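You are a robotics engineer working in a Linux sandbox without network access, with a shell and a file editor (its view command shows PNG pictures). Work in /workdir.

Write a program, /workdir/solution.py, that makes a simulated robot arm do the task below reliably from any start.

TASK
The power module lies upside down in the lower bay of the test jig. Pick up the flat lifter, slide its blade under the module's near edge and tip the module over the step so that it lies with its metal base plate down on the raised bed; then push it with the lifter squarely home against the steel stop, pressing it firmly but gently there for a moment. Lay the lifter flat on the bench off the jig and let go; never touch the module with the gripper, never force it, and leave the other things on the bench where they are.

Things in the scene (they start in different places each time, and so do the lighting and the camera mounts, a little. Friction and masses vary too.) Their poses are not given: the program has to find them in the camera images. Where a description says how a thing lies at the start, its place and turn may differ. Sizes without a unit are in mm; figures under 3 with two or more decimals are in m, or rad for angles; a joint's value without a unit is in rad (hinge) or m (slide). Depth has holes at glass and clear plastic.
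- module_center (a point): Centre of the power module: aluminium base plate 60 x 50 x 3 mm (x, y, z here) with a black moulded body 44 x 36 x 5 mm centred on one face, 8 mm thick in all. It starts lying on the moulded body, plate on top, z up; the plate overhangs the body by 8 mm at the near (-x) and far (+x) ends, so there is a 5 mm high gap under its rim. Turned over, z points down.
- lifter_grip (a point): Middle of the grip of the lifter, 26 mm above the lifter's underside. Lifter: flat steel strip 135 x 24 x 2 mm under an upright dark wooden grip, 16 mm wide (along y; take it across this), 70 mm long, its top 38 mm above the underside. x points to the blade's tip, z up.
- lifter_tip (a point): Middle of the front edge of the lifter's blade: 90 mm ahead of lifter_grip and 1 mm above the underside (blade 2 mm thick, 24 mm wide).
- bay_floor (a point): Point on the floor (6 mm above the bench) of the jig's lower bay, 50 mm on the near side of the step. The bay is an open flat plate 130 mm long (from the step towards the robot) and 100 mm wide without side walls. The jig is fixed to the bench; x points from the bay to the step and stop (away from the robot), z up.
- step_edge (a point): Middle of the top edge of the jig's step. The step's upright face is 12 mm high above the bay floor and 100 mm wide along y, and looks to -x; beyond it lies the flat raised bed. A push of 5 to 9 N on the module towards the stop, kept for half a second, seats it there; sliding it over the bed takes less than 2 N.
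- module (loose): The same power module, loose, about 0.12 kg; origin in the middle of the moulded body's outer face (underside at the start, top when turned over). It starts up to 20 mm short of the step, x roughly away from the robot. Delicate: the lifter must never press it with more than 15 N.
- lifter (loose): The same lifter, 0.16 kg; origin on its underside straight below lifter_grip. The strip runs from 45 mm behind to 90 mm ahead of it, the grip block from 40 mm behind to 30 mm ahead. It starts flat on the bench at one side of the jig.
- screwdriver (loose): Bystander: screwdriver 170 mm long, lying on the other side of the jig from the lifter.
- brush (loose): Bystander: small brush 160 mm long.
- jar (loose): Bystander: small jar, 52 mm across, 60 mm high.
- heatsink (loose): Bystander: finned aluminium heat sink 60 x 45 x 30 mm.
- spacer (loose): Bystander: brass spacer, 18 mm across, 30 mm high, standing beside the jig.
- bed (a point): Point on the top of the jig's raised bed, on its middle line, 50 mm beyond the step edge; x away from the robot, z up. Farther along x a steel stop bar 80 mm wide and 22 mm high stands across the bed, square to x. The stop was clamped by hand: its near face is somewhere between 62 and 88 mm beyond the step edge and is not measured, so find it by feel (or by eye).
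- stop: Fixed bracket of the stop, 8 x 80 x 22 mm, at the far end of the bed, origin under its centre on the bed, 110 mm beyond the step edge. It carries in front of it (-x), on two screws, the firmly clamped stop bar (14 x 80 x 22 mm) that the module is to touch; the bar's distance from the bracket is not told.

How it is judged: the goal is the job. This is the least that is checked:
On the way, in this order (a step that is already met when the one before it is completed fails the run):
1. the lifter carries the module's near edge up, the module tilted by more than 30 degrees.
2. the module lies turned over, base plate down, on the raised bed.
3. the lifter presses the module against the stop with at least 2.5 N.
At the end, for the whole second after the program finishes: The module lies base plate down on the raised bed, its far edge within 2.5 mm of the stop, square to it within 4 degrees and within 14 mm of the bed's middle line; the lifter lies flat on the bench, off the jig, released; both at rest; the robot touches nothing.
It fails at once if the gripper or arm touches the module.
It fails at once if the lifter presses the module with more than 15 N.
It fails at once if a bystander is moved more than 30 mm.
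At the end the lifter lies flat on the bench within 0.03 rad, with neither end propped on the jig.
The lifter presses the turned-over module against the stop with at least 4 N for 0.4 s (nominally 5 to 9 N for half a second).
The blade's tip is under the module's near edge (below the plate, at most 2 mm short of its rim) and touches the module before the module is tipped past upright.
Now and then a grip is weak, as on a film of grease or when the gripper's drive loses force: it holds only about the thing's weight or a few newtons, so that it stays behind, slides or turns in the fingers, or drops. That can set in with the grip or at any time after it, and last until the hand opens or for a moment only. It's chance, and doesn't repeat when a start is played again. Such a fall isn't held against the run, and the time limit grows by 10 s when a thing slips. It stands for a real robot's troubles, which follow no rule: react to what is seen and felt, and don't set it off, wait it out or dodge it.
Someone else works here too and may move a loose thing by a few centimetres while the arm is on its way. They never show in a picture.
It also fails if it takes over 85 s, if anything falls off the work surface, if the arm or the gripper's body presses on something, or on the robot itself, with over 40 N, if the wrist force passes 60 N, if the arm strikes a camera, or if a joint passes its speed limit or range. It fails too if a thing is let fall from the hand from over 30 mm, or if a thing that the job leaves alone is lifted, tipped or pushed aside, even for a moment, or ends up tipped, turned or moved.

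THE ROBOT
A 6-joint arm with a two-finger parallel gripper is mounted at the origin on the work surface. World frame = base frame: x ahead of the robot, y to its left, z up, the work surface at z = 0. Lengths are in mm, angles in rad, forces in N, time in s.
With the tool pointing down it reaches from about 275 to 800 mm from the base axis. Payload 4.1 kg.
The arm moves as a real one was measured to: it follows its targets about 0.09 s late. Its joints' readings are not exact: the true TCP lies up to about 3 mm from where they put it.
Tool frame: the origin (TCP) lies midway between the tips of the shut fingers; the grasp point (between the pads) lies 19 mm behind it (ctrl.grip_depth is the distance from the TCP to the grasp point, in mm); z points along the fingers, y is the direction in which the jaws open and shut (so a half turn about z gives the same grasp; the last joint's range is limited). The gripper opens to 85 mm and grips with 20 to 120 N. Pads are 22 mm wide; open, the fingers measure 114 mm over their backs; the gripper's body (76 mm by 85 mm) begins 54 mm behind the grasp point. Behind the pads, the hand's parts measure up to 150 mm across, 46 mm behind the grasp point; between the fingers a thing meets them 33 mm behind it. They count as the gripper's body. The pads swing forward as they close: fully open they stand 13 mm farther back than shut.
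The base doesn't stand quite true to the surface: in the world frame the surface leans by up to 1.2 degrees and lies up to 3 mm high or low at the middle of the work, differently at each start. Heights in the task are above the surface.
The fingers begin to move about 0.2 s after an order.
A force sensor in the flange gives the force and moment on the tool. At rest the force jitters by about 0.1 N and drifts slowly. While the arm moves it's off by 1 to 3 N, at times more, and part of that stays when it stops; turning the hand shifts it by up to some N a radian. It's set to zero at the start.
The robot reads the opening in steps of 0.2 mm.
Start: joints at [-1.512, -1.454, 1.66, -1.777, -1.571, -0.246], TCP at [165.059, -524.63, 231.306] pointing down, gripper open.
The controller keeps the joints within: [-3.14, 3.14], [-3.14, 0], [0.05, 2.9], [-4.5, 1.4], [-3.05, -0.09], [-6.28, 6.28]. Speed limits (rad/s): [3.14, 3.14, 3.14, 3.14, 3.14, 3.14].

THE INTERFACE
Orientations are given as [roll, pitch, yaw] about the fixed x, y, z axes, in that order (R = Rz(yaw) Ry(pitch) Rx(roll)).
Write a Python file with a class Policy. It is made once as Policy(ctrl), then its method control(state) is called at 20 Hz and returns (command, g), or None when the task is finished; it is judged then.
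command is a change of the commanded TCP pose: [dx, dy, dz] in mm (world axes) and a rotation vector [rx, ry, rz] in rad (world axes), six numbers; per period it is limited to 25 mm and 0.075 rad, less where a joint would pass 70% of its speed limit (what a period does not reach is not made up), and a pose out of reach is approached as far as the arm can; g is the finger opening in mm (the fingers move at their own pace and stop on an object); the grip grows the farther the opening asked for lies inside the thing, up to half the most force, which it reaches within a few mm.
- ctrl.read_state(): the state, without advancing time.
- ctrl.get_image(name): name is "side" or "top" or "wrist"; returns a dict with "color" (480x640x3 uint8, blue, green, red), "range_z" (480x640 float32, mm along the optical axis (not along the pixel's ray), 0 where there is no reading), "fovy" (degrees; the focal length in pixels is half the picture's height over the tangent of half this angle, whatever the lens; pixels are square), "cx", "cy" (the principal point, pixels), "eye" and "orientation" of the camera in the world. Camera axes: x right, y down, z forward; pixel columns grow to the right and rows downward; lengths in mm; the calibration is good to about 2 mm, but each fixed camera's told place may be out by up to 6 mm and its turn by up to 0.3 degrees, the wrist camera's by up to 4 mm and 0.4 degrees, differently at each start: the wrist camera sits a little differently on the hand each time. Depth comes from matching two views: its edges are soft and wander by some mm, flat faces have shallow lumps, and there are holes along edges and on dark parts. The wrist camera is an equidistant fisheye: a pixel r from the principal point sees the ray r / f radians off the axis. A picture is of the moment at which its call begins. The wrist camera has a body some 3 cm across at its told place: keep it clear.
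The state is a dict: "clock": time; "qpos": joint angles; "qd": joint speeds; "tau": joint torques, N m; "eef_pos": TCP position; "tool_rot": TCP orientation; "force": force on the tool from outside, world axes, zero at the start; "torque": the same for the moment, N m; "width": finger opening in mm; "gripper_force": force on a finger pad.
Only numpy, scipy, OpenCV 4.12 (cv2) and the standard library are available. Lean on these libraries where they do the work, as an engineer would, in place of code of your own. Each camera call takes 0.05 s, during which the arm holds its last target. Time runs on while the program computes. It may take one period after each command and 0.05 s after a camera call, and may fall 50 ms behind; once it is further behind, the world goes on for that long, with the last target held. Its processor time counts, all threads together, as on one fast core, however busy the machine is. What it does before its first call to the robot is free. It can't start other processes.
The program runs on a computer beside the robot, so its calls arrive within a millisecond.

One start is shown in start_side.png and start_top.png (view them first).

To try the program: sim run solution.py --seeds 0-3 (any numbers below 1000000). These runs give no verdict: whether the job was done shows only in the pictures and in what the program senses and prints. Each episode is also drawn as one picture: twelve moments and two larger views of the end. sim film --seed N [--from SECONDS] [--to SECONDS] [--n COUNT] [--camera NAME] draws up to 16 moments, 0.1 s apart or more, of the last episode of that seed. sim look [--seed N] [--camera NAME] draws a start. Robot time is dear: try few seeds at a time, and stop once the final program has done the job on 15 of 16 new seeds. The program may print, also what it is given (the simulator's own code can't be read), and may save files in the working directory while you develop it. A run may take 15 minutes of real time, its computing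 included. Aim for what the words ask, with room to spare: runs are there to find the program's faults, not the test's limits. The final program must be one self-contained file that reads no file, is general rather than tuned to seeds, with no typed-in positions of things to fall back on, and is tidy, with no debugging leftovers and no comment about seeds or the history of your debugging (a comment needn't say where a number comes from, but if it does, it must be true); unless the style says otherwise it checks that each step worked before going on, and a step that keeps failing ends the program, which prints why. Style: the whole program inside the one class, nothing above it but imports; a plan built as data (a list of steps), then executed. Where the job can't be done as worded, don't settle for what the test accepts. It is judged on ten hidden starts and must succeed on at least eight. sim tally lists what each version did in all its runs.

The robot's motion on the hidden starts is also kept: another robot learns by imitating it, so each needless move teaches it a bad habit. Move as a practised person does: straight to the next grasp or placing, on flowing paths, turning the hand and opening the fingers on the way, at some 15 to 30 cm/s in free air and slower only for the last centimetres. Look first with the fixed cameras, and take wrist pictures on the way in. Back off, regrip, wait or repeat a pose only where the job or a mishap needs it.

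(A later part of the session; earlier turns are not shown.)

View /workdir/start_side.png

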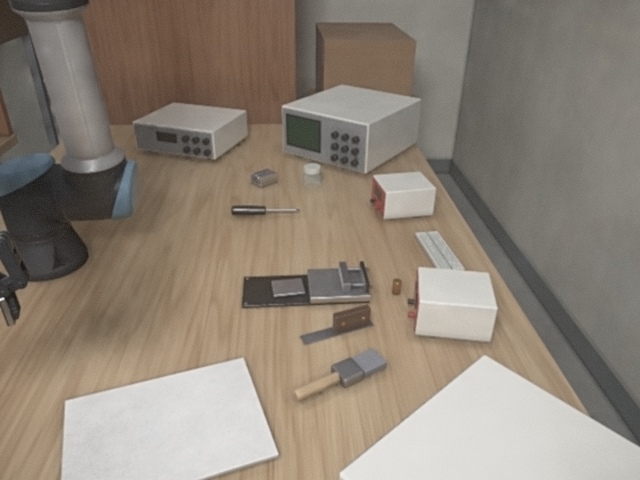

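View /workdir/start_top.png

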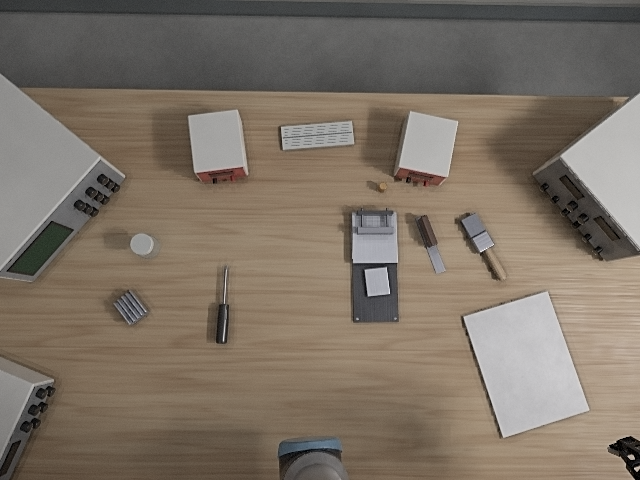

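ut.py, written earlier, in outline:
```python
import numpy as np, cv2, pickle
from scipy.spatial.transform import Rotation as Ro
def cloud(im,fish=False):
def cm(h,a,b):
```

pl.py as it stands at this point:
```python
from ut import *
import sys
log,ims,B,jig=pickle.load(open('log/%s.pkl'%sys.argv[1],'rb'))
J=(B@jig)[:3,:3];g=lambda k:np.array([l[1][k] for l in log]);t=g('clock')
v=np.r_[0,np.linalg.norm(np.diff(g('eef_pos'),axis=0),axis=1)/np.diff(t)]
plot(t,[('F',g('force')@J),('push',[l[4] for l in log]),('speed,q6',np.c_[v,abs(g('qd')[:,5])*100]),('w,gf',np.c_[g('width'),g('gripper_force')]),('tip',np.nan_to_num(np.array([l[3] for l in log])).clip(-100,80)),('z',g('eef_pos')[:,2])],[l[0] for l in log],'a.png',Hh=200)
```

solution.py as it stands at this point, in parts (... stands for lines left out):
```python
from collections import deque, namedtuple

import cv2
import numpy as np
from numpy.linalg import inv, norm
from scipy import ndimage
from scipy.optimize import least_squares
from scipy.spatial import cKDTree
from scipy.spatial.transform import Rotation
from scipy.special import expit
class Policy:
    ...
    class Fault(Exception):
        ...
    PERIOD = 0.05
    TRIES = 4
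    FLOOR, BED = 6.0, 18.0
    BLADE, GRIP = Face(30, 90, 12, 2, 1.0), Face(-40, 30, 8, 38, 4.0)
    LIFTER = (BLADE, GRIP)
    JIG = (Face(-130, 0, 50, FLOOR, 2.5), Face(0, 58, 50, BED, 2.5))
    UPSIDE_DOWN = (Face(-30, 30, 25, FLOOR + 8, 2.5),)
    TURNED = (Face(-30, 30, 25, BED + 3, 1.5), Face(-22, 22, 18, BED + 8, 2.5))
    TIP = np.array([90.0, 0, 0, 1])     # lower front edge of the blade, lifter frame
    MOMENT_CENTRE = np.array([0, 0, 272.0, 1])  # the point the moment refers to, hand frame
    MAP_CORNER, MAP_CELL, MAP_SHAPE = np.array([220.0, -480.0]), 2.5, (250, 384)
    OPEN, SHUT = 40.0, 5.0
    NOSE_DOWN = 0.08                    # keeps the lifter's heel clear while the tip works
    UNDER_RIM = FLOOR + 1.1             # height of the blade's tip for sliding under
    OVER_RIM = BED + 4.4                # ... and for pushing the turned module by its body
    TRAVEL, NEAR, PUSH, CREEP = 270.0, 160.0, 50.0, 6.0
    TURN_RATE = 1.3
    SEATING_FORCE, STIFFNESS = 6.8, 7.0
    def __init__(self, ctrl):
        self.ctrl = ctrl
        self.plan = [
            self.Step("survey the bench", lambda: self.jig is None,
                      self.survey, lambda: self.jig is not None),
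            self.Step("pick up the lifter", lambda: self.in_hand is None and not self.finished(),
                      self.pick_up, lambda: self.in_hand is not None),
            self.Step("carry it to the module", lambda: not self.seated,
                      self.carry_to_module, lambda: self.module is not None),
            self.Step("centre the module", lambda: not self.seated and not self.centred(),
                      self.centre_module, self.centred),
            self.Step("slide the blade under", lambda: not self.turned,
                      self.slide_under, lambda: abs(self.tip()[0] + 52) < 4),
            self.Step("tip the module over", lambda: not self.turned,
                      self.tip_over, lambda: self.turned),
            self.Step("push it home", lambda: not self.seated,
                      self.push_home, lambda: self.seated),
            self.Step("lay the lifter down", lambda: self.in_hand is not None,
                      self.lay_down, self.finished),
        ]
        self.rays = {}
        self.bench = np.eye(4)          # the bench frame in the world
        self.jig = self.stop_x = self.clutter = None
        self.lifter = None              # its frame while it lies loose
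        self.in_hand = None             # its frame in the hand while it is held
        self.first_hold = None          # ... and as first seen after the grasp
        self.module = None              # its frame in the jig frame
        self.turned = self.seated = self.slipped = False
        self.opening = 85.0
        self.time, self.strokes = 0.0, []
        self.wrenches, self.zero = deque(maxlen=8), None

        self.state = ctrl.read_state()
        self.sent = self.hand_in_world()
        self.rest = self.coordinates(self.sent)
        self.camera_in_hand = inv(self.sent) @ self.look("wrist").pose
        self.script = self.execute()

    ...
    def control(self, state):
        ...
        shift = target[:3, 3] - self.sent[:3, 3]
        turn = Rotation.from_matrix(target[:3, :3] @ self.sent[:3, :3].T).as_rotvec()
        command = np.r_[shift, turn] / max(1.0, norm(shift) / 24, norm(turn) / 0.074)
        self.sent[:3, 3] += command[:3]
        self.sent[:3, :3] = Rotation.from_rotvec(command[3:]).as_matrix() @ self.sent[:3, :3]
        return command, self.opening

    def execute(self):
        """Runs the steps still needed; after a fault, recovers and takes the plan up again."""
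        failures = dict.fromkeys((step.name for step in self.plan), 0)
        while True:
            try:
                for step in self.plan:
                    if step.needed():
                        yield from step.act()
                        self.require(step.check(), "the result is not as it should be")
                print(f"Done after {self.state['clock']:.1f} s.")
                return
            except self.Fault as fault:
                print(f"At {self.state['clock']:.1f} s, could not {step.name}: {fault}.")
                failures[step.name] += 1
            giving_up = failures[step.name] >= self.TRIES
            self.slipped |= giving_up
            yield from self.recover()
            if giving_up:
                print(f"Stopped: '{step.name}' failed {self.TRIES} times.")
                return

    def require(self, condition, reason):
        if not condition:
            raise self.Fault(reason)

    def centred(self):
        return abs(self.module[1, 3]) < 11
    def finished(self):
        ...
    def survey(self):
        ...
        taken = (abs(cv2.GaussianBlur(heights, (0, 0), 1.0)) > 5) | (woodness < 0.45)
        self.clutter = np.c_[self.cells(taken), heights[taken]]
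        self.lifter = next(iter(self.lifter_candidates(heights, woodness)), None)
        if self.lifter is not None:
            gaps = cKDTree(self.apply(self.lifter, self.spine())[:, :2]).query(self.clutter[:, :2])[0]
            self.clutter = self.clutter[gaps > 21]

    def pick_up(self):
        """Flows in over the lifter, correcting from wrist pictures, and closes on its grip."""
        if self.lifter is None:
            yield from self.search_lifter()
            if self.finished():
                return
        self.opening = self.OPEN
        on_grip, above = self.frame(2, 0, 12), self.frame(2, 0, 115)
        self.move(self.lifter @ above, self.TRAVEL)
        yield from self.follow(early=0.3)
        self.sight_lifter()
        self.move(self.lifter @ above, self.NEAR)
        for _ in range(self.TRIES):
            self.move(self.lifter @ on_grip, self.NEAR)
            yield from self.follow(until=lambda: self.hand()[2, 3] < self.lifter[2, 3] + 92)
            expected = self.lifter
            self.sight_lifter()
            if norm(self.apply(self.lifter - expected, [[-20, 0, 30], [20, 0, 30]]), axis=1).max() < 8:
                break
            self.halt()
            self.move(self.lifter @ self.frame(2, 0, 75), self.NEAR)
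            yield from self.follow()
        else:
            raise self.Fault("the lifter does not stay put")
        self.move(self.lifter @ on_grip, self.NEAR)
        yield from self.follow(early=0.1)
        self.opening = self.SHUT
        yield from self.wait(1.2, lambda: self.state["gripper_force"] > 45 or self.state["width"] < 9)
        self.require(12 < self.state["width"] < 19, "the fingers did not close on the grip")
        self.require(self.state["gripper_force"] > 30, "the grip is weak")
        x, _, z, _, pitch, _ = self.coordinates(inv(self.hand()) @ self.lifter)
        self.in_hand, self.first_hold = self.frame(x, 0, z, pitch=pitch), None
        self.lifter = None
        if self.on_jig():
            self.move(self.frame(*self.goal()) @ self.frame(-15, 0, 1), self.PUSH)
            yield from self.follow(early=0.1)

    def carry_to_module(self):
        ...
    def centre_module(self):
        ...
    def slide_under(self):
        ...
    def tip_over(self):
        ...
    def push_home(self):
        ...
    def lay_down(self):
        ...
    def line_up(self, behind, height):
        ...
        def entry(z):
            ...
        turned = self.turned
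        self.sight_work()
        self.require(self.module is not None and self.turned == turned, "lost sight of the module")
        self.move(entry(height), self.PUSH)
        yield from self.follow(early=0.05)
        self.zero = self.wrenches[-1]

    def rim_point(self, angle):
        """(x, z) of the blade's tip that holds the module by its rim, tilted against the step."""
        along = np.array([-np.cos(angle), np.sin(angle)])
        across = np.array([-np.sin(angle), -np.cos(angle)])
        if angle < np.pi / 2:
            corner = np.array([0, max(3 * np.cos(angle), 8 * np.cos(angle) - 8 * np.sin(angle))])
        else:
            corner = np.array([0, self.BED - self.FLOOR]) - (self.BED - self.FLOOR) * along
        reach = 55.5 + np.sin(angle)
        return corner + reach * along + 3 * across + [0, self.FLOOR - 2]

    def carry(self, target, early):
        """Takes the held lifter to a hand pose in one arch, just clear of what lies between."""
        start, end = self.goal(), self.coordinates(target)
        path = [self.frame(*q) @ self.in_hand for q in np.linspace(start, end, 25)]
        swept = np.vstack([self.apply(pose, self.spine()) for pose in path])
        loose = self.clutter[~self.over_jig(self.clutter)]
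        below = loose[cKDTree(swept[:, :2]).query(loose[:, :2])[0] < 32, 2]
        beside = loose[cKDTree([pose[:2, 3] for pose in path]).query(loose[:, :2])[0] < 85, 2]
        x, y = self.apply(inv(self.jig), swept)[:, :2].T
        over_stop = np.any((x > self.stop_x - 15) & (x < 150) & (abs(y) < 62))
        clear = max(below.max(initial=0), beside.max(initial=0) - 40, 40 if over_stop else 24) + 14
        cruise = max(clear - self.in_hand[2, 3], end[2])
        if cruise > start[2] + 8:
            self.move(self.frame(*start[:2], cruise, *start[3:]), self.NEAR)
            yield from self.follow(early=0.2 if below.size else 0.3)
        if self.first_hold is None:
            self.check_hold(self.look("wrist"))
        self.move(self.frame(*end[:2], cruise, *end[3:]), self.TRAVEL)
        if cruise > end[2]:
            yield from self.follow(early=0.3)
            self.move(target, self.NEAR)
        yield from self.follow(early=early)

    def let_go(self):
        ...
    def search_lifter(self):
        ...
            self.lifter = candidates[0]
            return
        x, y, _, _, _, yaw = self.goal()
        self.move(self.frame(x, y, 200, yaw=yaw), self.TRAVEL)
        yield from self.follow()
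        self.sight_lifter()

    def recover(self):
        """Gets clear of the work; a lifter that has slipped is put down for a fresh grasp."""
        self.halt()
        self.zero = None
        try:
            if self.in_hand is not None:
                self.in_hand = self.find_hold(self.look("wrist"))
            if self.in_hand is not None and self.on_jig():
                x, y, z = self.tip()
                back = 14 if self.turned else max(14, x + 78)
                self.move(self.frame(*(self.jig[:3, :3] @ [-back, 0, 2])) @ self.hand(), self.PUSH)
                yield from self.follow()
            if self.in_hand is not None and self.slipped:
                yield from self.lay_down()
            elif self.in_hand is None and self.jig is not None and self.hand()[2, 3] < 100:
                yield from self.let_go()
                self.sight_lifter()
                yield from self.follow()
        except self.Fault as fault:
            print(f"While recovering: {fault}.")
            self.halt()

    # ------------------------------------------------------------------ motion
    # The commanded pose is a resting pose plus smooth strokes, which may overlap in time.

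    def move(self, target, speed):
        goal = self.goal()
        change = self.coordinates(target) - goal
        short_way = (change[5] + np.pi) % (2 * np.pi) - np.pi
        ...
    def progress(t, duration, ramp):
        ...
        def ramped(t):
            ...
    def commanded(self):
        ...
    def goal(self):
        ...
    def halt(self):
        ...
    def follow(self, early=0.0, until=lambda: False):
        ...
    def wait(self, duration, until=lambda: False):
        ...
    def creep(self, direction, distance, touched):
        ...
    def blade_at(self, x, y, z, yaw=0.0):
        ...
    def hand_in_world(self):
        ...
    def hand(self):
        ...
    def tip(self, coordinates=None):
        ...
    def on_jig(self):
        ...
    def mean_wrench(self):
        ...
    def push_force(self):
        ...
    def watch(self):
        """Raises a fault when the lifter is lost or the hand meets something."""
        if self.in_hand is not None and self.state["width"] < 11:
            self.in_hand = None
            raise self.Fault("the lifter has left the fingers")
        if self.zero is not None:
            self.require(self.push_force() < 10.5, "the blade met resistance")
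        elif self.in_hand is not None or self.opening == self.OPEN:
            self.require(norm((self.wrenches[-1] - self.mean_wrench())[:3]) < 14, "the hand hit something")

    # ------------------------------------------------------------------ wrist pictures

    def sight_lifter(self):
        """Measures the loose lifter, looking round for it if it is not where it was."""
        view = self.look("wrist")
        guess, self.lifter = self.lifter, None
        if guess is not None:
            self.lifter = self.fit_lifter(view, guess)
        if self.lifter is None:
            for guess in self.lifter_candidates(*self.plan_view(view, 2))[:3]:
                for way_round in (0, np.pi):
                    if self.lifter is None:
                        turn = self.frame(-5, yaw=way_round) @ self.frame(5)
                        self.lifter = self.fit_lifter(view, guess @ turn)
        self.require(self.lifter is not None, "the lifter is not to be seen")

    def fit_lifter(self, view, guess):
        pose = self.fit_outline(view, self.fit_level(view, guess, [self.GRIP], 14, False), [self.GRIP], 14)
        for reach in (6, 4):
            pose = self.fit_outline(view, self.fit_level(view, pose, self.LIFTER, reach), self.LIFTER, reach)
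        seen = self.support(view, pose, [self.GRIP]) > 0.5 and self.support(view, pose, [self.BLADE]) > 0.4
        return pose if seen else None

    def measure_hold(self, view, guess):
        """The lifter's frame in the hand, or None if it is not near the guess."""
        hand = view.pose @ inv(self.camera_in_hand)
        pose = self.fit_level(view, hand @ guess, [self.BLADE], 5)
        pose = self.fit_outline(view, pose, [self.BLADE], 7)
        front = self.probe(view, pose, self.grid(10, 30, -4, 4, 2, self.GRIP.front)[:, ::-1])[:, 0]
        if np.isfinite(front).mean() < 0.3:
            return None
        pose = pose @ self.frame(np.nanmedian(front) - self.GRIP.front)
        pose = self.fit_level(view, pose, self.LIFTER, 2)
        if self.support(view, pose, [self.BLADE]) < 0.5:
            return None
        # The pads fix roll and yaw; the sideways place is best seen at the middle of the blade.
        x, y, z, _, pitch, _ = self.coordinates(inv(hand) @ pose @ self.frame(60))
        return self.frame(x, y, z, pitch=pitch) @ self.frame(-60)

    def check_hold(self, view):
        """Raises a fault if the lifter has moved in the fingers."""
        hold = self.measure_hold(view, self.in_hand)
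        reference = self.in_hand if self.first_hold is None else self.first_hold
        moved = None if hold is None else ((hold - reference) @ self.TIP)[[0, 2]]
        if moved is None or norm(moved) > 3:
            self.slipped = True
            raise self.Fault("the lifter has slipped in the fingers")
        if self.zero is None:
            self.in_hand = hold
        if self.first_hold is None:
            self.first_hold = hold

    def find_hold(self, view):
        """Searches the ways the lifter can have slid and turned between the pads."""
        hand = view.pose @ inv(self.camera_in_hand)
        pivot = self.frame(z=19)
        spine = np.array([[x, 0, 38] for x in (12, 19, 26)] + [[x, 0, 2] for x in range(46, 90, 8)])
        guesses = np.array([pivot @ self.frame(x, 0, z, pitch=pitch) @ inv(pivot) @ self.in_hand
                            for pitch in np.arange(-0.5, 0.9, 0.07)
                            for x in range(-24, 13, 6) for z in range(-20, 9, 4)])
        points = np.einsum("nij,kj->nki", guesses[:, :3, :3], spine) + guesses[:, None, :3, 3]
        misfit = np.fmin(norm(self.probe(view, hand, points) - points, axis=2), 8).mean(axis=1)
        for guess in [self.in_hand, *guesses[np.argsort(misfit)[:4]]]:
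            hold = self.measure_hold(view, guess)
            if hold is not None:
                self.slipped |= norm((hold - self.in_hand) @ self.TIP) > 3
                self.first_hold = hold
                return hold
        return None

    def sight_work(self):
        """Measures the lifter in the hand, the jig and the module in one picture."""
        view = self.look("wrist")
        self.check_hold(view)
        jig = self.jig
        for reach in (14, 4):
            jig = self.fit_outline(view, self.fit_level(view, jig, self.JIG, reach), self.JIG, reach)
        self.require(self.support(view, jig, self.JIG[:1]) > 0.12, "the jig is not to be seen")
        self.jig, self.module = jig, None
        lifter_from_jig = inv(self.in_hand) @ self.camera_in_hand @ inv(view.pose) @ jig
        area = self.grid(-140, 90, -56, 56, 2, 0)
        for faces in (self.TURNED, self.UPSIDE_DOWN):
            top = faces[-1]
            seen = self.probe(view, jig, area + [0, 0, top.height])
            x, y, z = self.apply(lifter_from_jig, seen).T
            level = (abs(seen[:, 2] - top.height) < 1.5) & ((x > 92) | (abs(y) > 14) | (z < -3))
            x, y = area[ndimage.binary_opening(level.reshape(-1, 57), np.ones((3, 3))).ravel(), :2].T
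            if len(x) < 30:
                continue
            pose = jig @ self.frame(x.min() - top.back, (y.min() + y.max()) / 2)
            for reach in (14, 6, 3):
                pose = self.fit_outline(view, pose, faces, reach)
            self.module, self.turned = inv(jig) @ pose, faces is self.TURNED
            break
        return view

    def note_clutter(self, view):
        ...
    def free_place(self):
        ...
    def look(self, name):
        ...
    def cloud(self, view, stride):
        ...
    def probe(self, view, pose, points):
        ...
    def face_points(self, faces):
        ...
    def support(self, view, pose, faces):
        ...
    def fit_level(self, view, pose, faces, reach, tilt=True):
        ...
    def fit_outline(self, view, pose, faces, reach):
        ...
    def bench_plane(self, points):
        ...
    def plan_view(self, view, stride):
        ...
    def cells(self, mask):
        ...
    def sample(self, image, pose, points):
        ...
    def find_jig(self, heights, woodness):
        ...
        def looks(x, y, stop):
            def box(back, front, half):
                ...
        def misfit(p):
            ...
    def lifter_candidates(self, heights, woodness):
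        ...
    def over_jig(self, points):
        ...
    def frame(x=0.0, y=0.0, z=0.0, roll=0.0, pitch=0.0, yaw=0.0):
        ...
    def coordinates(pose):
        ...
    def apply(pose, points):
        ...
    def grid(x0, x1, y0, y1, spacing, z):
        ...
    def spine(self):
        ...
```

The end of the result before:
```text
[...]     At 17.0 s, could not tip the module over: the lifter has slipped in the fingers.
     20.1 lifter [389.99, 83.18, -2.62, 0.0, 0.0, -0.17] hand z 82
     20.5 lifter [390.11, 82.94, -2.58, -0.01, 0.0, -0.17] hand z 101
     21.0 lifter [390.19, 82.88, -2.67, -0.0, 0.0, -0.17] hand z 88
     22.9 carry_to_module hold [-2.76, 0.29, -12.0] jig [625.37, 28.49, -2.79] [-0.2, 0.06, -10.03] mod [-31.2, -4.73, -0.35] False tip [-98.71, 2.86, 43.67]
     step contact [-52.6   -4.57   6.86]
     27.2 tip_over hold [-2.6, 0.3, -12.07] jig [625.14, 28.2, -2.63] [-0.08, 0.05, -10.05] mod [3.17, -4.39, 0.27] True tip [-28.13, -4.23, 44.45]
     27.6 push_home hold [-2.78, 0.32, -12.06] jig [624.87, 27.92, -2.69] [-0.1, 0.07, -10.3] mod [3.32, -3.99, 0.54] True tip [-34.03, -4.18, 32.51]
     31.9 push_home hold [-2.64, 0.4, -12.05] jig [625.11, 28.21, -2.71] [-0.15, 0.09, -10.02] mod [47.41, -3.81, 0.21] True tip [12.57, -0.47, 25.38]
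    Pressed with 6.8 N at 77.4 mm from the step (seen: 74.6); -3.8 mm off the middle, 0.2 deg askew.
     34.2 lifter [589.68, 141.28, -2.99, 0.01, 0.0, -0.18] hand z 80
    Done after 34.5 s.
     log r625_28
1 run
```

```bash
cd /workdir; cat >> ut.py <<'E'
def load(n):
    log,ims,B,jig=pickle.load(open('log/%s.pkl'%n,'rb'))
    for t in ims:
        im=t[2]
        if im['color'].ndim<3:im['color']=cv2.imdecode(im['color'],1);im['range_z']=im['range_z'].astype(np.float32)/20
    return log,ims,B,jig
E
python3 -c "
from ut import *
log,ims,B,jig=load('r625_28')
cv2.imwrite('b.png',np.vstack([np.hstack([cv2.resize(x[60:400,150:400],None,fx=1.5,fy=1.5) for k in (4,18,19) for x in [f(ims[k][2])]]) for f in (lambda i:i['color'],lambda i:cm(np.where(i['range_z']>0,i['range_z'],np.nan),100,200))]))
"; python3 pl.py r625_28
```

View /workdir/b.png

View /workdir/a.png

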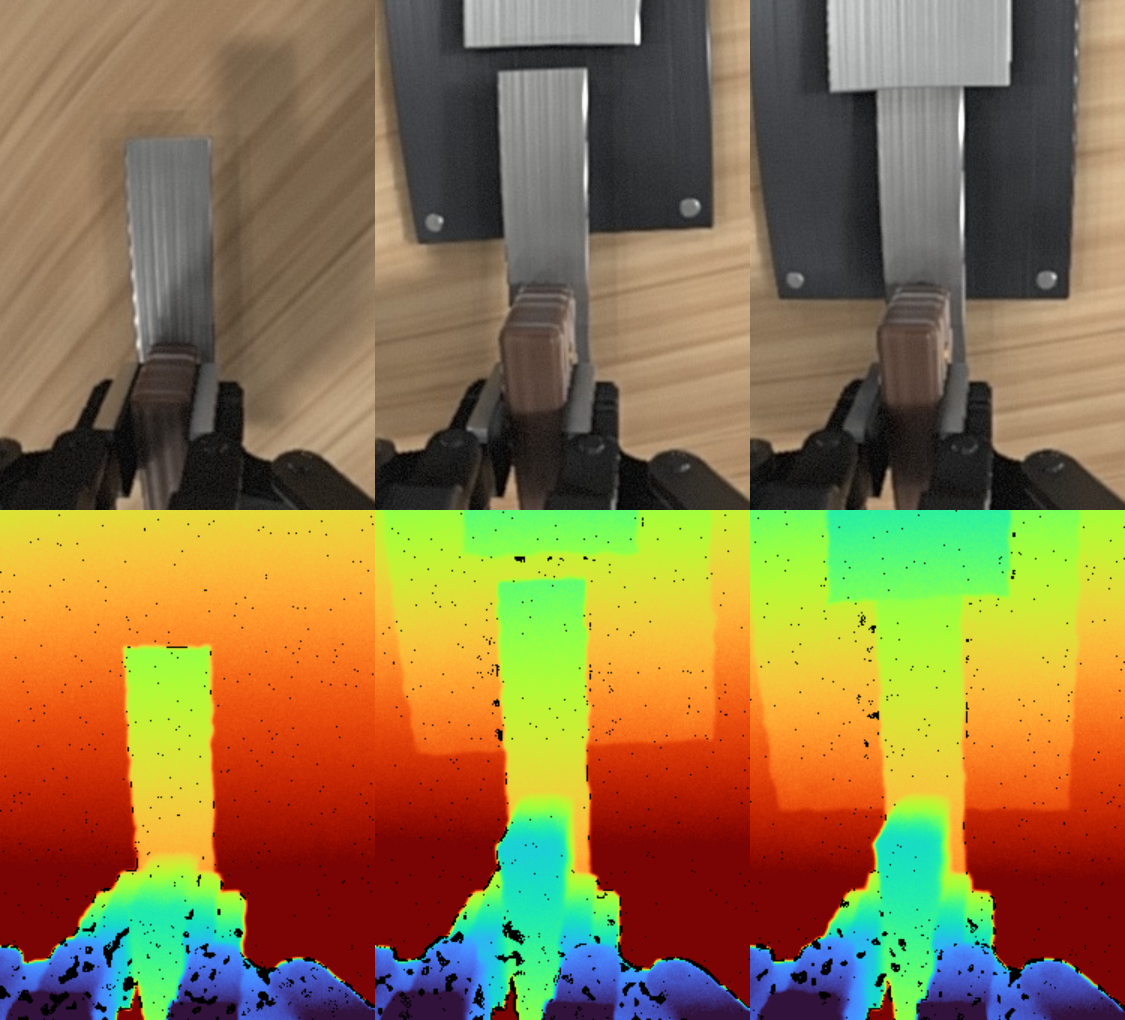

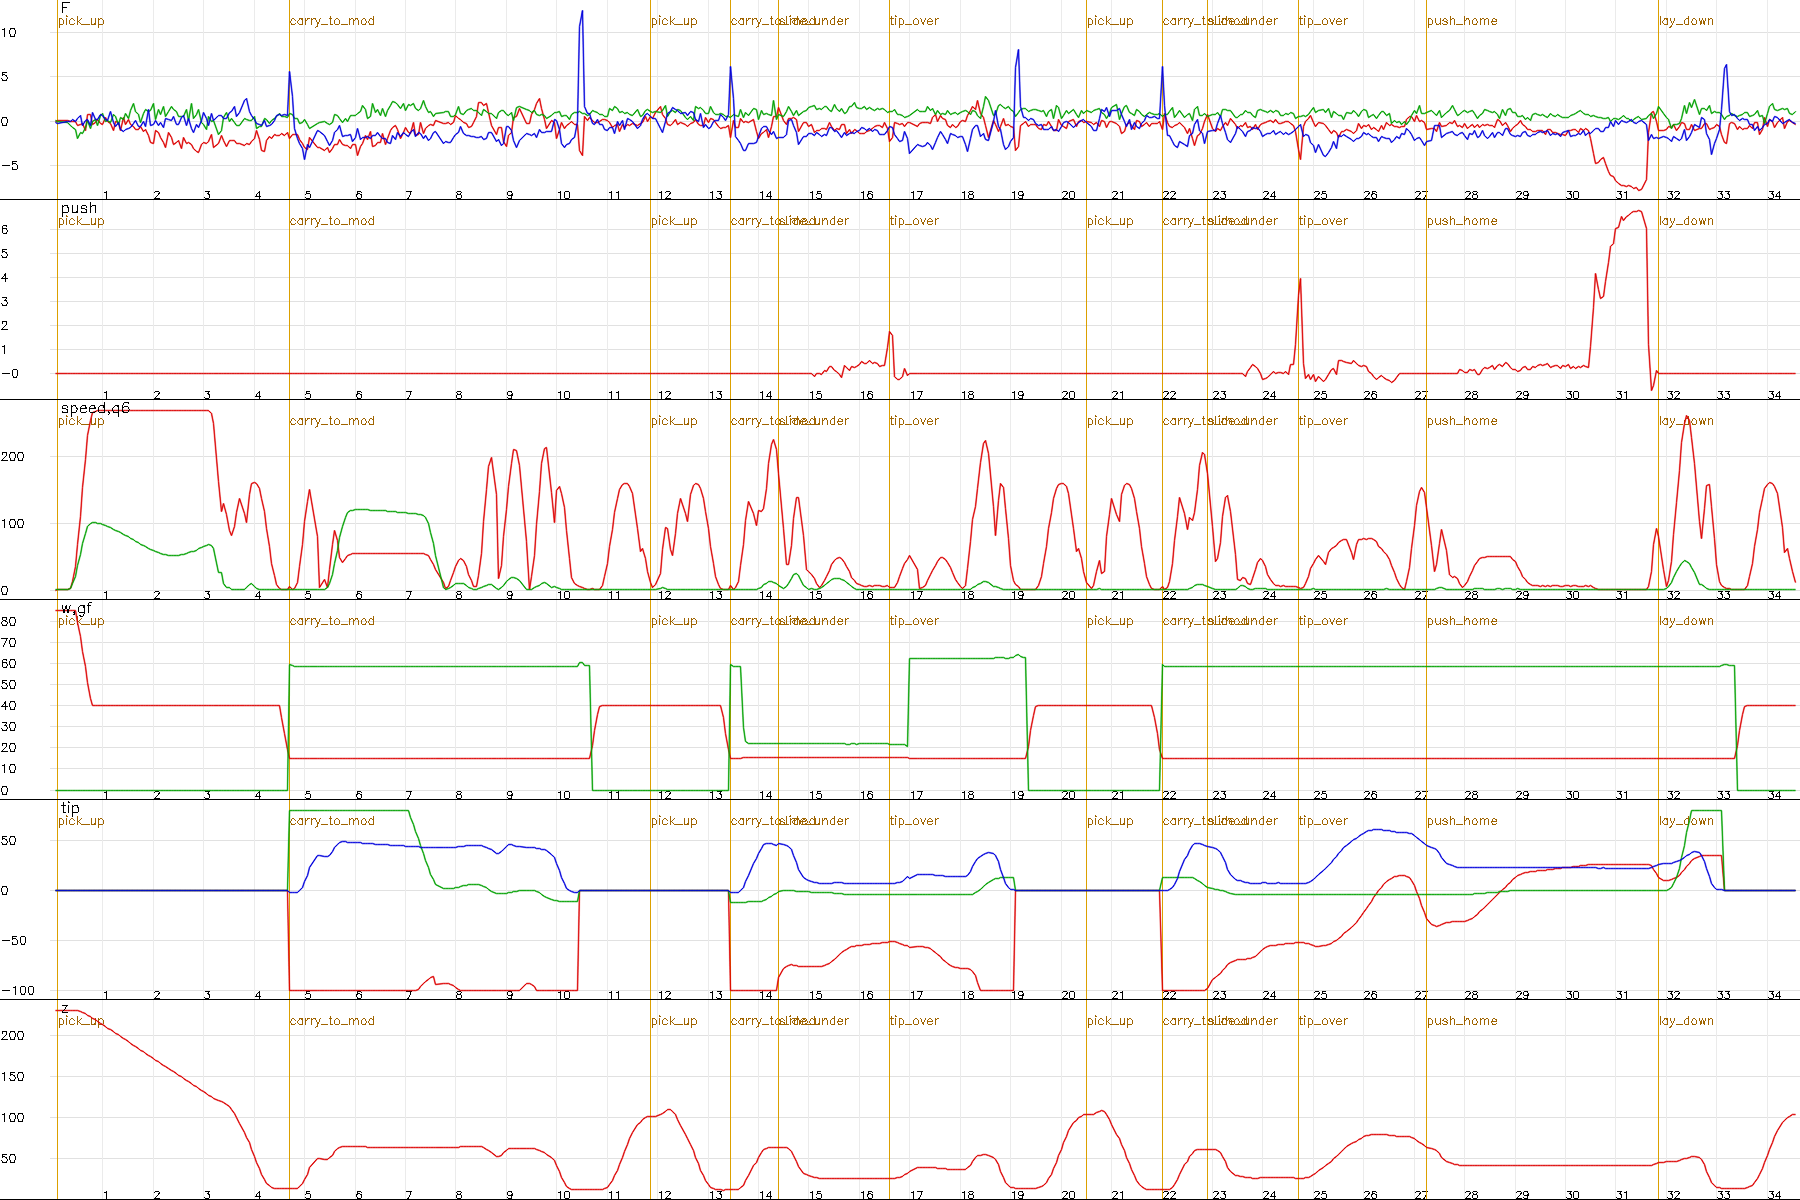

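```bash
cd /workdir; rm log/r5* log/r6[234][0-4]_*; python3 - <<'E'
s=open('solution.py').read()
def cut(a,b,new):
    global s
    i=s.index(a);j=s.index(b,i);s=s[:i]+new+s[j:]
def rep(a,b):
    global s
    assert s.count(a)==1,(a,s.count(a));s=s.replace(a,b)
rep('''            self.Step("pick up the lifter",''','''            self.Step("get clear after a fault", lambda: self.upset,
                      self.get_clear, lambda: not self.upset),
            self.Step("put the slipping lifter down", lambda: self.slipped,
                      self.lay_down, lambda: self.in_hand is None),
            self.Step("pick up the lifter",''')
rep("self.turned = self.seated = self.slipped = False","self.turned = self.seated = False\n        self.upset = self.slipped = False")
cut('    def execute(self):','    def require','''    def execute(self):
        """Runs the steps that are still needed; after a fault, goes through the plan again."""
        failures = Counter()
        while True:
            try:
                for step in self.plan:
                    if step.needed():
                        yield from step.act()
                        self.require(step.check(), "the result is not as it should be")
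                print(f"Done after {self.state['clock']:.1f} s.")
                return
            except self.Fault as fault:
                print(f"At {self.state['clock']:.1f} s, could not {step.name}: {fault}.")
            failures[step.name] += 1
            if failures[step.name] == self.TRIES:
                print(f"Stopped: '{step.name}' failed {self.TRIES} times.")
                return
            self.halt()
            self.upset, self.zero = self.jig is not None, None

''')
rep("import deque, namedtuple","import Counter, deque, namedtuple")
cut('    def recover(self):','    # ------------------------------------------------------------------ motion','')
rep('''    def pick_up(self):''','''    def get_clear(self):
        """Draws a held lifter back from the module, or else opens and lifts the empty hand."""
        self.wrenches.extend([self.wrenches[-1]] * self.wrenches.maxlen)
        if self.in_hand is not None:
            self.find_hold(self.look("wrist"))
        if self.in_hand is None:
            yield from self.let_go()
            yield from self.follow()
        elif self.on_jig():
            back = 16 if self.turned else max(5, self.tip()[0] + 80)
            self.move(self.frame(*(self.jig[:3, :3] @ [-back, 0, 1])) @ self.frame(*self.goal()), 2 * self.PUSH)
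            yield from self.follow(early=0.15)
        self.upset = False

    def pick_up(self):''')
rep('''            self.in_hand = None
            raise self.Fault("the lifter has left the fingers")
''','''            self.in_hand, self.slipped = None, False
            raise self.Fault("the lifter has left the fingers")
        if self.in_hand is not None and self.state["gripper_force"] < 30 and not self.slipped:
            self.slipped = True
            raise self.Fault("the grip has gone weak")
''')
cut('    def sight_lifter(self):','    def fit_lifter','''    def sight_lifter(self):
        """Finds the loose lifter afresh, as it may have been moved, and measures its frame."""
        view = self.look("wrist")
        about_turn = self.frame(-5, yaw=np.pi) @ self.frame(5)
        guesses = [guess @ turn for guess in self.lifter_candidates(*self.plan_view(view, 2))[:3]
                   for turn in (np.eye(4), about_turn)]
        if self.lifter is not None:
            guesses.append(self.lifter)
        fits = (self.fit_lifter(view, guess) for guess in guesses)
        self.lifter = next((fit for fit in fits if fit is not None), None)
        self.require(self.lifter is not None, "the lifter is not to be seen")

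''')
cut("        front = self.probe(view, pose, self.grid(10, 30","        # The pads fix",'''        grip_face = self.grid(10, 30, -4, 4, 2, self.GRIP.front)[:, ::-1]
        for _ in range(3):
            ahead = self.probe(view, pose, grip_face)[:, 0] - self.GRIP.front
            if np.isfinite(ahead).any():
                pose = pose @ self.frame(np.nanmedian(ahead))
        pose = self.fit_level(view, pose, self.LIFTER, 2)
        if self.support(view, pose, [self.BLADE]) < 0.5 or np.mean(abs(ahead) < 1.5) < 0.3:
            return None
''')
rep('''        """Raises a fault if the lifter has moved in the fingers."""
''','''        """Raises a fault if the lifter has moved in the fingers; follows it once that is known."""
        if self.slipped:
            self.find_hold(view)
            self.require(self.in_hand is not None, "the lifter is no longer in the hand")
            return
''')
cut("        for guess in [self.in_hand, *guesses","    def sight_work",'''        holds = (self.measure_hold(view, guess) for guess in guesses[np.argsort(misfit)[:5]])
        hold = next((hold for hold in holds if hold is not None), None)
        if hold is not None:
            self.slipped |= norm((hold - self.in_hand) @ self.TIP) > 3
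            self.in_hand = hold
        elif self.state["width"] < 11:
            self.in_hand, self.slipped = None, False
        else:
            self.slipped = True

''')
open('solution.py','w').write(s)
E
cat > flick_tail.py <<'E'
_B2=Policy
class Policy(_B2):
    def tip_over(self):
        from scipy.interpolate import PchipInterpolator as P
        start = self.tip();origin = self.rim_point(0);self.rest = self.goal()
        T=np.arange(0,1.7,.005);w=np.interp(T,[0,.4,.75,1.05,1.2,1.45],[0,1.2,1.5,5.5,5.5,0]);A=np.cumsum(w)*.005
        print(np.degrees(np.interp([.75,1.05,1.2,1.45],T,A)))
        for tick in range(1,30):
            angle=np.interp(tick*.05,T,A)
            dx, dz = self.rim_point(min(angle,1.95)) - origin
            dx+=max(angle-1.95,0)*44
            entering = np.exp(-angle / 0.03)
            x = start[0] + dx - 3.5 * (1 - entering)
            z = (origin[1] + dz) * (1 - entering) + start[2] * entering
            self.rest = self.coordinates(self.blade_at(x, start[1], z))
            yield from self.wait(self.PERIOD)
        self.zero = None
        self.move(self.blade_at(-38, start[1], 42), self.NEAR)
        yield from self.follow(early=0.15)
        self.sight_work()
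        self.seated=True;self.plan[:]=[]
E
python3 -c "
import numpy as np
T=np.arange(0,1.7,.005);w=np.interp(T,[0,.4,.75,1.05,1.2,1.45],[0,1.2,1.5,5.5,5.5,0]);A=np.cumsum(w)*.005
print(np.degrees(np.interp([.75,1.05,1.2,1.45],T,A)))"
```

```text
[ 41.03810208 101.77162836 149.04064646 187.64367791]
```

```bash
cd /workdir; sed -i 's/\[0,.4,.75,1.05,1.2,1.45\],\[0,1.2,1.5,5.5,5.5,0\]/[0,.4,.75,.98,1.06,1.26],[0,1.2,1.5,5.8,6.8,0]/; s/range(1,30)/range(1,27)/' flick_tail.py; cat solution.py dbg_tail.py flick_tail.py > dbg2.py; sim run dbg2.py --seeds 6 | grep -v drawn; sim run dbg2.py --seeds 1 | grep -v drawn; python3 pl.py r630_6
```

```text
seed 6: ran (10.74 s, 0.14 s of it while the program computed)
  peaks (forces smoothed over 0.04 s; joint_speed as a share of its limit): {'wrist_N': 4.98, 'joint_speed': 0.26}
  printed:
     2.1 lifter [450.78, -180.92, 1.41, 0.02, 0.0, -0.48] hand z 123
     2.6 lifter [451.49, -181.0, 1.33, 0.01, 0.0, -0.48] hand z 92
     5.0 carry_to_module hold [-2.95, 0.01, -11.85] jig [630.43, 6.84, 2.12] [0.44, 0.07, -2.74] mod [-40.04, 2.98, 3.15] False tip [-87.16, -14.41, 40.41]
     5.4 slide_under hold [-2.65, -0.06, -11.89] jig [630.41, 6.84, 2.07] [0.39, 0.04, -2.78] mod [-40.16, 3.22, 4.35] False tip [-80.13, -1.01, 17.98]
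    [ 41.03810208 114.89594285 153.54695952 156.76125275]
     9.4 tip_over hold [-2.95, -0.12, -11.88] jig [630.23, 6.61, 2.04] [0.42, 0.1, -2.66] mod [8.25, 3.12, 0.25] True tip [-31.27, 3.58, 43.17]
    Done after 9.4 s.
     log r630_6
1 run
seed 1: ran (10.77 s, 0.12 s of it while the program computed)
  peaks (forces smoothed over 0.04 s; joint_speed as a share of its limit): {'wrist_N': 5.14, 'joint_speed': 0.25}
  printed:
     2.3 lifter [542.17, -231.73, 5.38, 0.01, -0.0, 0.02] hand z 123
     2.8 lifter [542.68, -232.6, 5.32, -0.02, -0.0, 0.04] hand z 96
     5.1 carry_to_module hold [-2.32, 3.68, -12.2] jig [631.9, -55.12, 4.57] [-0.33, -0.0, 11.68] mod [-42.95, 5.26, 0.86] False tip [-80.62, -0.99, 37.98]
     5.5 slide_under hold [-2.44, 3.64, -12.27] jig [632.1, -55.11, 4.54] [-0.1, -0.02, 11.9] mod [-43.22, 5.41, 1.13] False tip [-81.9, 6.07, 16.01]
    [ 41.03810208 114.89594285 153.54695952 156.76125275]
     9.4 tip_over hold [-2.48, 3.26, -12.31] jig [631.74, -55.57, 4.72] [-0.18, 0.0, 11.74] mod [8.98, 5.16, 0.39] True tip [-30.97, 5.39, 42.97]
    Done after 9.4 s.
     log r631_-55
1 run
```

```bash
cd /workdir; python3 - <<'E'
s=open('solution.py').read()
def cut(a,b,new):
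    global s
    i=s.index(a);j=s.index(b,i);s=s[:i]+new+s[j:]
cut('    def tip_over(self):','        self.zero = None\n        self.move(self.blade_at(-38','''    def tip_over(self):
        """Carries the near edge along its arc until the module falls onto the bed.

        The arc ends briskly: a module left to topple by itself slides back down the step and
        lands with its middle barely on the bed.
        """
        start = self.tip()
        rates = np.interp(np.arange(0.025, 1.25, self.PERIOD),
                          [0, 0.4, 0.8, 1.02, 1.08, 1.25], [0, 1.2, 1.4, 5.5, 6.2, 0])
        for tick, angle in enumerate(np.cumsum(rates) * self.PERIOD):
            x, z = self.rim_point(angle)
            x += start[0] + 52                  # the step is where it was felt
            entering = np.exp(-angle / 0.03)
            x, z = entering * start[[0, 2]] + (1 - entering) * np.array([x, z])
            self.rest = self.coordinates(self.blade_at(x, start[1], z))
            yield from self.wait(self.PERIOD)
            if tick == 10:
                self.check_hold(self.look("wrist"))
''')
cut('    def rim_point(self','    def carry(self','''    def rim_point(self, angle):
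        """(x, z) of the blade's tip that holds the module by its rim, tilted against the step."""
        step, toppled = self.BED - self.FLOOR, np.radians(112)
        if angle > toppled:
            return self.rim_point(toppled) + [44 * (angle - toppled), 0]
        along = np.array([-np.cos(angle), np.sin(angle)])
        across = np.array([-np.sin(angle), -np.cos(angle)])
        if angle < np.pi / 2:
            corner = np.array([0, max(3 * np.cos(angle), 8 * np.cos(angle) - 8 * np.sin(angle))])
        else:
            corner = np.array([0, step]) - step * along
        reach = 55.5 + 1.7 * np.sin(angle)      # midway between the body (52) and the rim (60)
        return corner + reach * along + 3 * across + [0, self.FLOOR - 2]

''')
s=s.replace("midway between the body","between the body")
open('solution.py','w').write(s)
E
cat > mk.sh <<'E'
#!/bin/bash
# mk.sh out tag delay duration opening
cat solution.py dbg_tail.py > $1
cat >> $1 <<F
_B2=Policy
class Policy(_B2):
    t0=None
    def hook(s,st,r):
        if s.t0 is None and s.tag=='$2':s.t0=st['clock']+$3
        if r is not None and s.t0 and s.t0<=st['clock']<s.t0+$4 and r[1]<10:return r[0],$5
        return r
F
E
chmod +x mk.sh; ./mk.sh i1.py carry_to_module 1.2 0.3 24; ./mk.sh i2.py tip_over 0.4 0.3 24; ./mk.sh i3.py push_home 1.0 0.3 24
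(sim run i1.py --seeds 10; sim run i2.py --seeds 11; sim run i3.py --seeds 12) | grep -v -e 'slide_under hold'
```

```text
seed 10: ran (25.32 s, 0.17 s of it while the program computed)
  peaks (forces smoothed over 0.04 s; joint_speed as a share of its limit): {'wrist_N': 7.84, 'joint_speed': 0.52}
  printed:
     3.7 lifter [585.11, 213.21, 0.31, 0.0, -0.0, -1.65] hand z 118
     4.2 lifter [585.82, 214.11, 0.07, 0.02, -0.0, -1.67] hand z 91
    At 6.6 s, could not carry it to the module: the grip has gone weak.
    At 7.0 s, could not get clear after a fault: the lifter has left the fingers.
     9.1 lifter [476.28, 73.13, 6.21, -0.04, -0.11, -0.55] hand z 199
     9.5 lifter [476.84, 75.5, 5.5, 0.02, -0.13, -0.6] hand z 164
     10.0 lifter [477.17, 74.38, 5.28, 0.01, -0.13, -0.59] hand z 96
     12.5 carry_to_module hold [-2.14, 3.97, -12.19] jig [606.21, 2.31, 1.15] [0.09, -0.19, -8.32] mod [-46.48, 3.23, -1.46] False tip [-77.5, 2.41, 43.32]
     step contact [-52.61   3.22   6.85]
     16.9 tip_over hold [-2.35, 3.92, -12.21] jig [605.15, 1.71, 1.29] [0.19, -0.26, -8.45] mod [6.05, 3.45, -0.04] True tip [-33.18, 3.5, 42.73]
     17.2 push_home hold [-2.24, 4.0, -12.21] jig [605.23, 2.09, 1.23] [0.07, -0.24, -8.2] mod [6.02, 3.05, -0.29] True tip [-32.54, 3.25, 32.89]
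     21.3 push_home hold [-2.17, 3.97, -12.24] jig [605.33, 1.4, 1.3] [0.02, -0.31, -8.32] mod [44.77, 1.78, -0.08] True tip [10.38, 0.7, 25.44]
    Pressed with 6.7 N at 74.8 mm from the step (seen: 73.6); 1.8 mm off the middle, -0.1 deg askew.
     23.7 lifter [566.99, 113.28, 0.49, 0.01, -0.0, -0.14] hand z 83
    Done after 24.0 s.
     log r605_1
seed 10 drawn, picture: /workdir/pics/film_22_10.png
1 run
seed 11: ran (26.88 s, 0.08 s of it while the program computed)
  peaks (forces smoothed over 0.04 s; joint_speed as a share of its limit): {'wrist_N': 9.01, 'joint_speed': 0.55}
  printed:
     3.4 lifter [402.84, 247.85, -1.89, -0.01, 0.0, -1.2] hand z 118
     3.9 lifter [403.61, 248.37, -1.96, 0.0, 0.0, -1.21] hand z 89
     6.4 carry_to_module hold [-2.34, -0.14, -12.21] jig [563.88, 74.78, -1.51] [-0.09, -0.02, -11.38] mod [-36.67, -6.67, 7.8] False tip [-87.04, -1.51, 43.72]
     step contact [-52.48  -6.46   6.92]
    At 9.3 s, could not tip the module over: the grip has gone weak.
    At 9.7 s, could not get clear after a fault: the lifter has left the fingers.
     11.8 lifter [414.33, 94.54, 2.27, -0.01, -0.1, -0.2] hand z 199
     12.2 lifter [414.16, 95.09, 1.93, 0.0, -0.09, -0.2] hand z 164
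     12.7 lifter [415.09, 95.21, 1.63, 0.01, -0.09, -0.21] hand z 93
     14.8 carry_to_module hold [-3.45, -0.04, -12.24] jig [564.08, 74.8, -1.96] [-0.18, -0.15, -11.25] mod [-32.71, -8.11, 2.35] False tip [-79.17, -8.11, 42.91]
     step contact [-52.56  -7.77   6.86]
     18.8 tip_over hold [-3.52, 0.06, -12.27] jig [563.58, 74.31, -1.28] [-0.07, -0.21, -11.64] mod [7.6, -7.5, 0.18] True tip [-33.66, -7.66, 42.77]
     19.1 push_home hold [-3.51, 0.0, -12.3] jig [563.14, 74.28, -1.27] [-0.11, -0.2, -11.41] mod [8.09, -7.53, -0.16] True tip [-31.83, -7.42, 33.24]
     22.8 push_home hold [-3.44, -0.21, -12.23] jig [563.66, 74.17, -1.15] [-0.12, -0.27, -11.33] mod [35.22, -7.22, 0.12] True tip [0.5, -5.3, 25.23]
    Pressed with 6.8 N at 65.2 mm from the step (seen: 63.6); -7.2 mm off the middle, 0.1 deg askew.
     25.2 lifter [455.5, -14.63, -2.05, -0.0, -0.0, -0.19] hand z 80
    Done after 25.6 s.
     log r563_74
seed 11 drawn, picture: /workdir/pics/film_23_11.png
1 run
seed 12: ran (24.95 s, 0.1 s of it while the program computed)
  peaks (forces smoothed over 0.04 s; joint_speed as a share of its limit): {'wrist_N': 8.64, 'joint_speed': 0.52}
  printed:
     3.5 lifter [396.49, 277.61, 8.05, -0.0, -0.0, -0.64] hand z 118
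     4.0 lifter [397.36, 277.91, 7.66, 0.0, 0.0, -0.65] hand z 99
     6.2 carry_to_module hold [-2.61, 1.09, -12.52] jig [569.69, 117.53, 7.44] [0.13, 0.21, -7.97] mod [-45.6, 2.7, 5.6] False tip [-87.69, 9.99, 34.67]
     step contact [-52.25   2.84   6.88]
     10.6 tip_over hold [-2.64, 0.79, -12.48] jig [569.18, 117.6, 7.76] [0.1, 0.08, -7.83] mod [5.71, 3.49, 0.19] True tip [-33.39, 2.46, 42.69]
     10.8 push_home hold [-2.69, 1.01, -12.53] jig [569.36, 117.49, 7.66] [0.09, 0.15, -7.75] mod [5.3, 3.51, 0.07] True tip [-33.2, 3.37, 32.8]
    At 11.8 s, could not push it home: the grip has gone weak.
     14.2 lifter [400.47, 53.11, 8.27, 0.01, -0.0, -0.13] hand z 112
     14.7 lifter [400.0, 53.23, 8.45, 0.01, -0.0, -0.14] hand z 132
     15.2 lifter [399.7, 52.83, 8.39, 0.01, -0.0, -0.13] hand z 100
     17.1 carry_to_module hold [-2.75, 0.56, -12.57] jig [568.91, 117.48, 7.69] [0.12, 0.18, -7.89] mod [12.39, 3.38, 0.05] True tip [-41.37, -11.86, 45.74]
     17.5 push_home hold [-2.8, 0.93, -12.56] jig [569.98, 117.41, 7.7] [0.11, 0.11, -7.77] mod [11.9, 3.31, -0.15] True tip [-28.39, 2.83, 31.77]
     21.1 push_home hold [-2.79, 0.94, -12.57] jig [569.17, 117.25, 7.67] [0.05, 0.1, -7.92] mod [40.59, 1.85, 0.08] True tip [6.18, 1.05, 25.48]
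    Pressed with 6.8 N at 70.6 mm from the step (seen: 70.4); 1.8 mm off the middle, 0.1 deg askew.
     23.3 lifter [447.33, 29.86, 8.44, 0.0, -0.0, -0.14] hand z 91
    Done after 23.6 s.
     log r569_117
seed 12 drawn, picture: /workdir/pics/film_24_12.png
1 run
```

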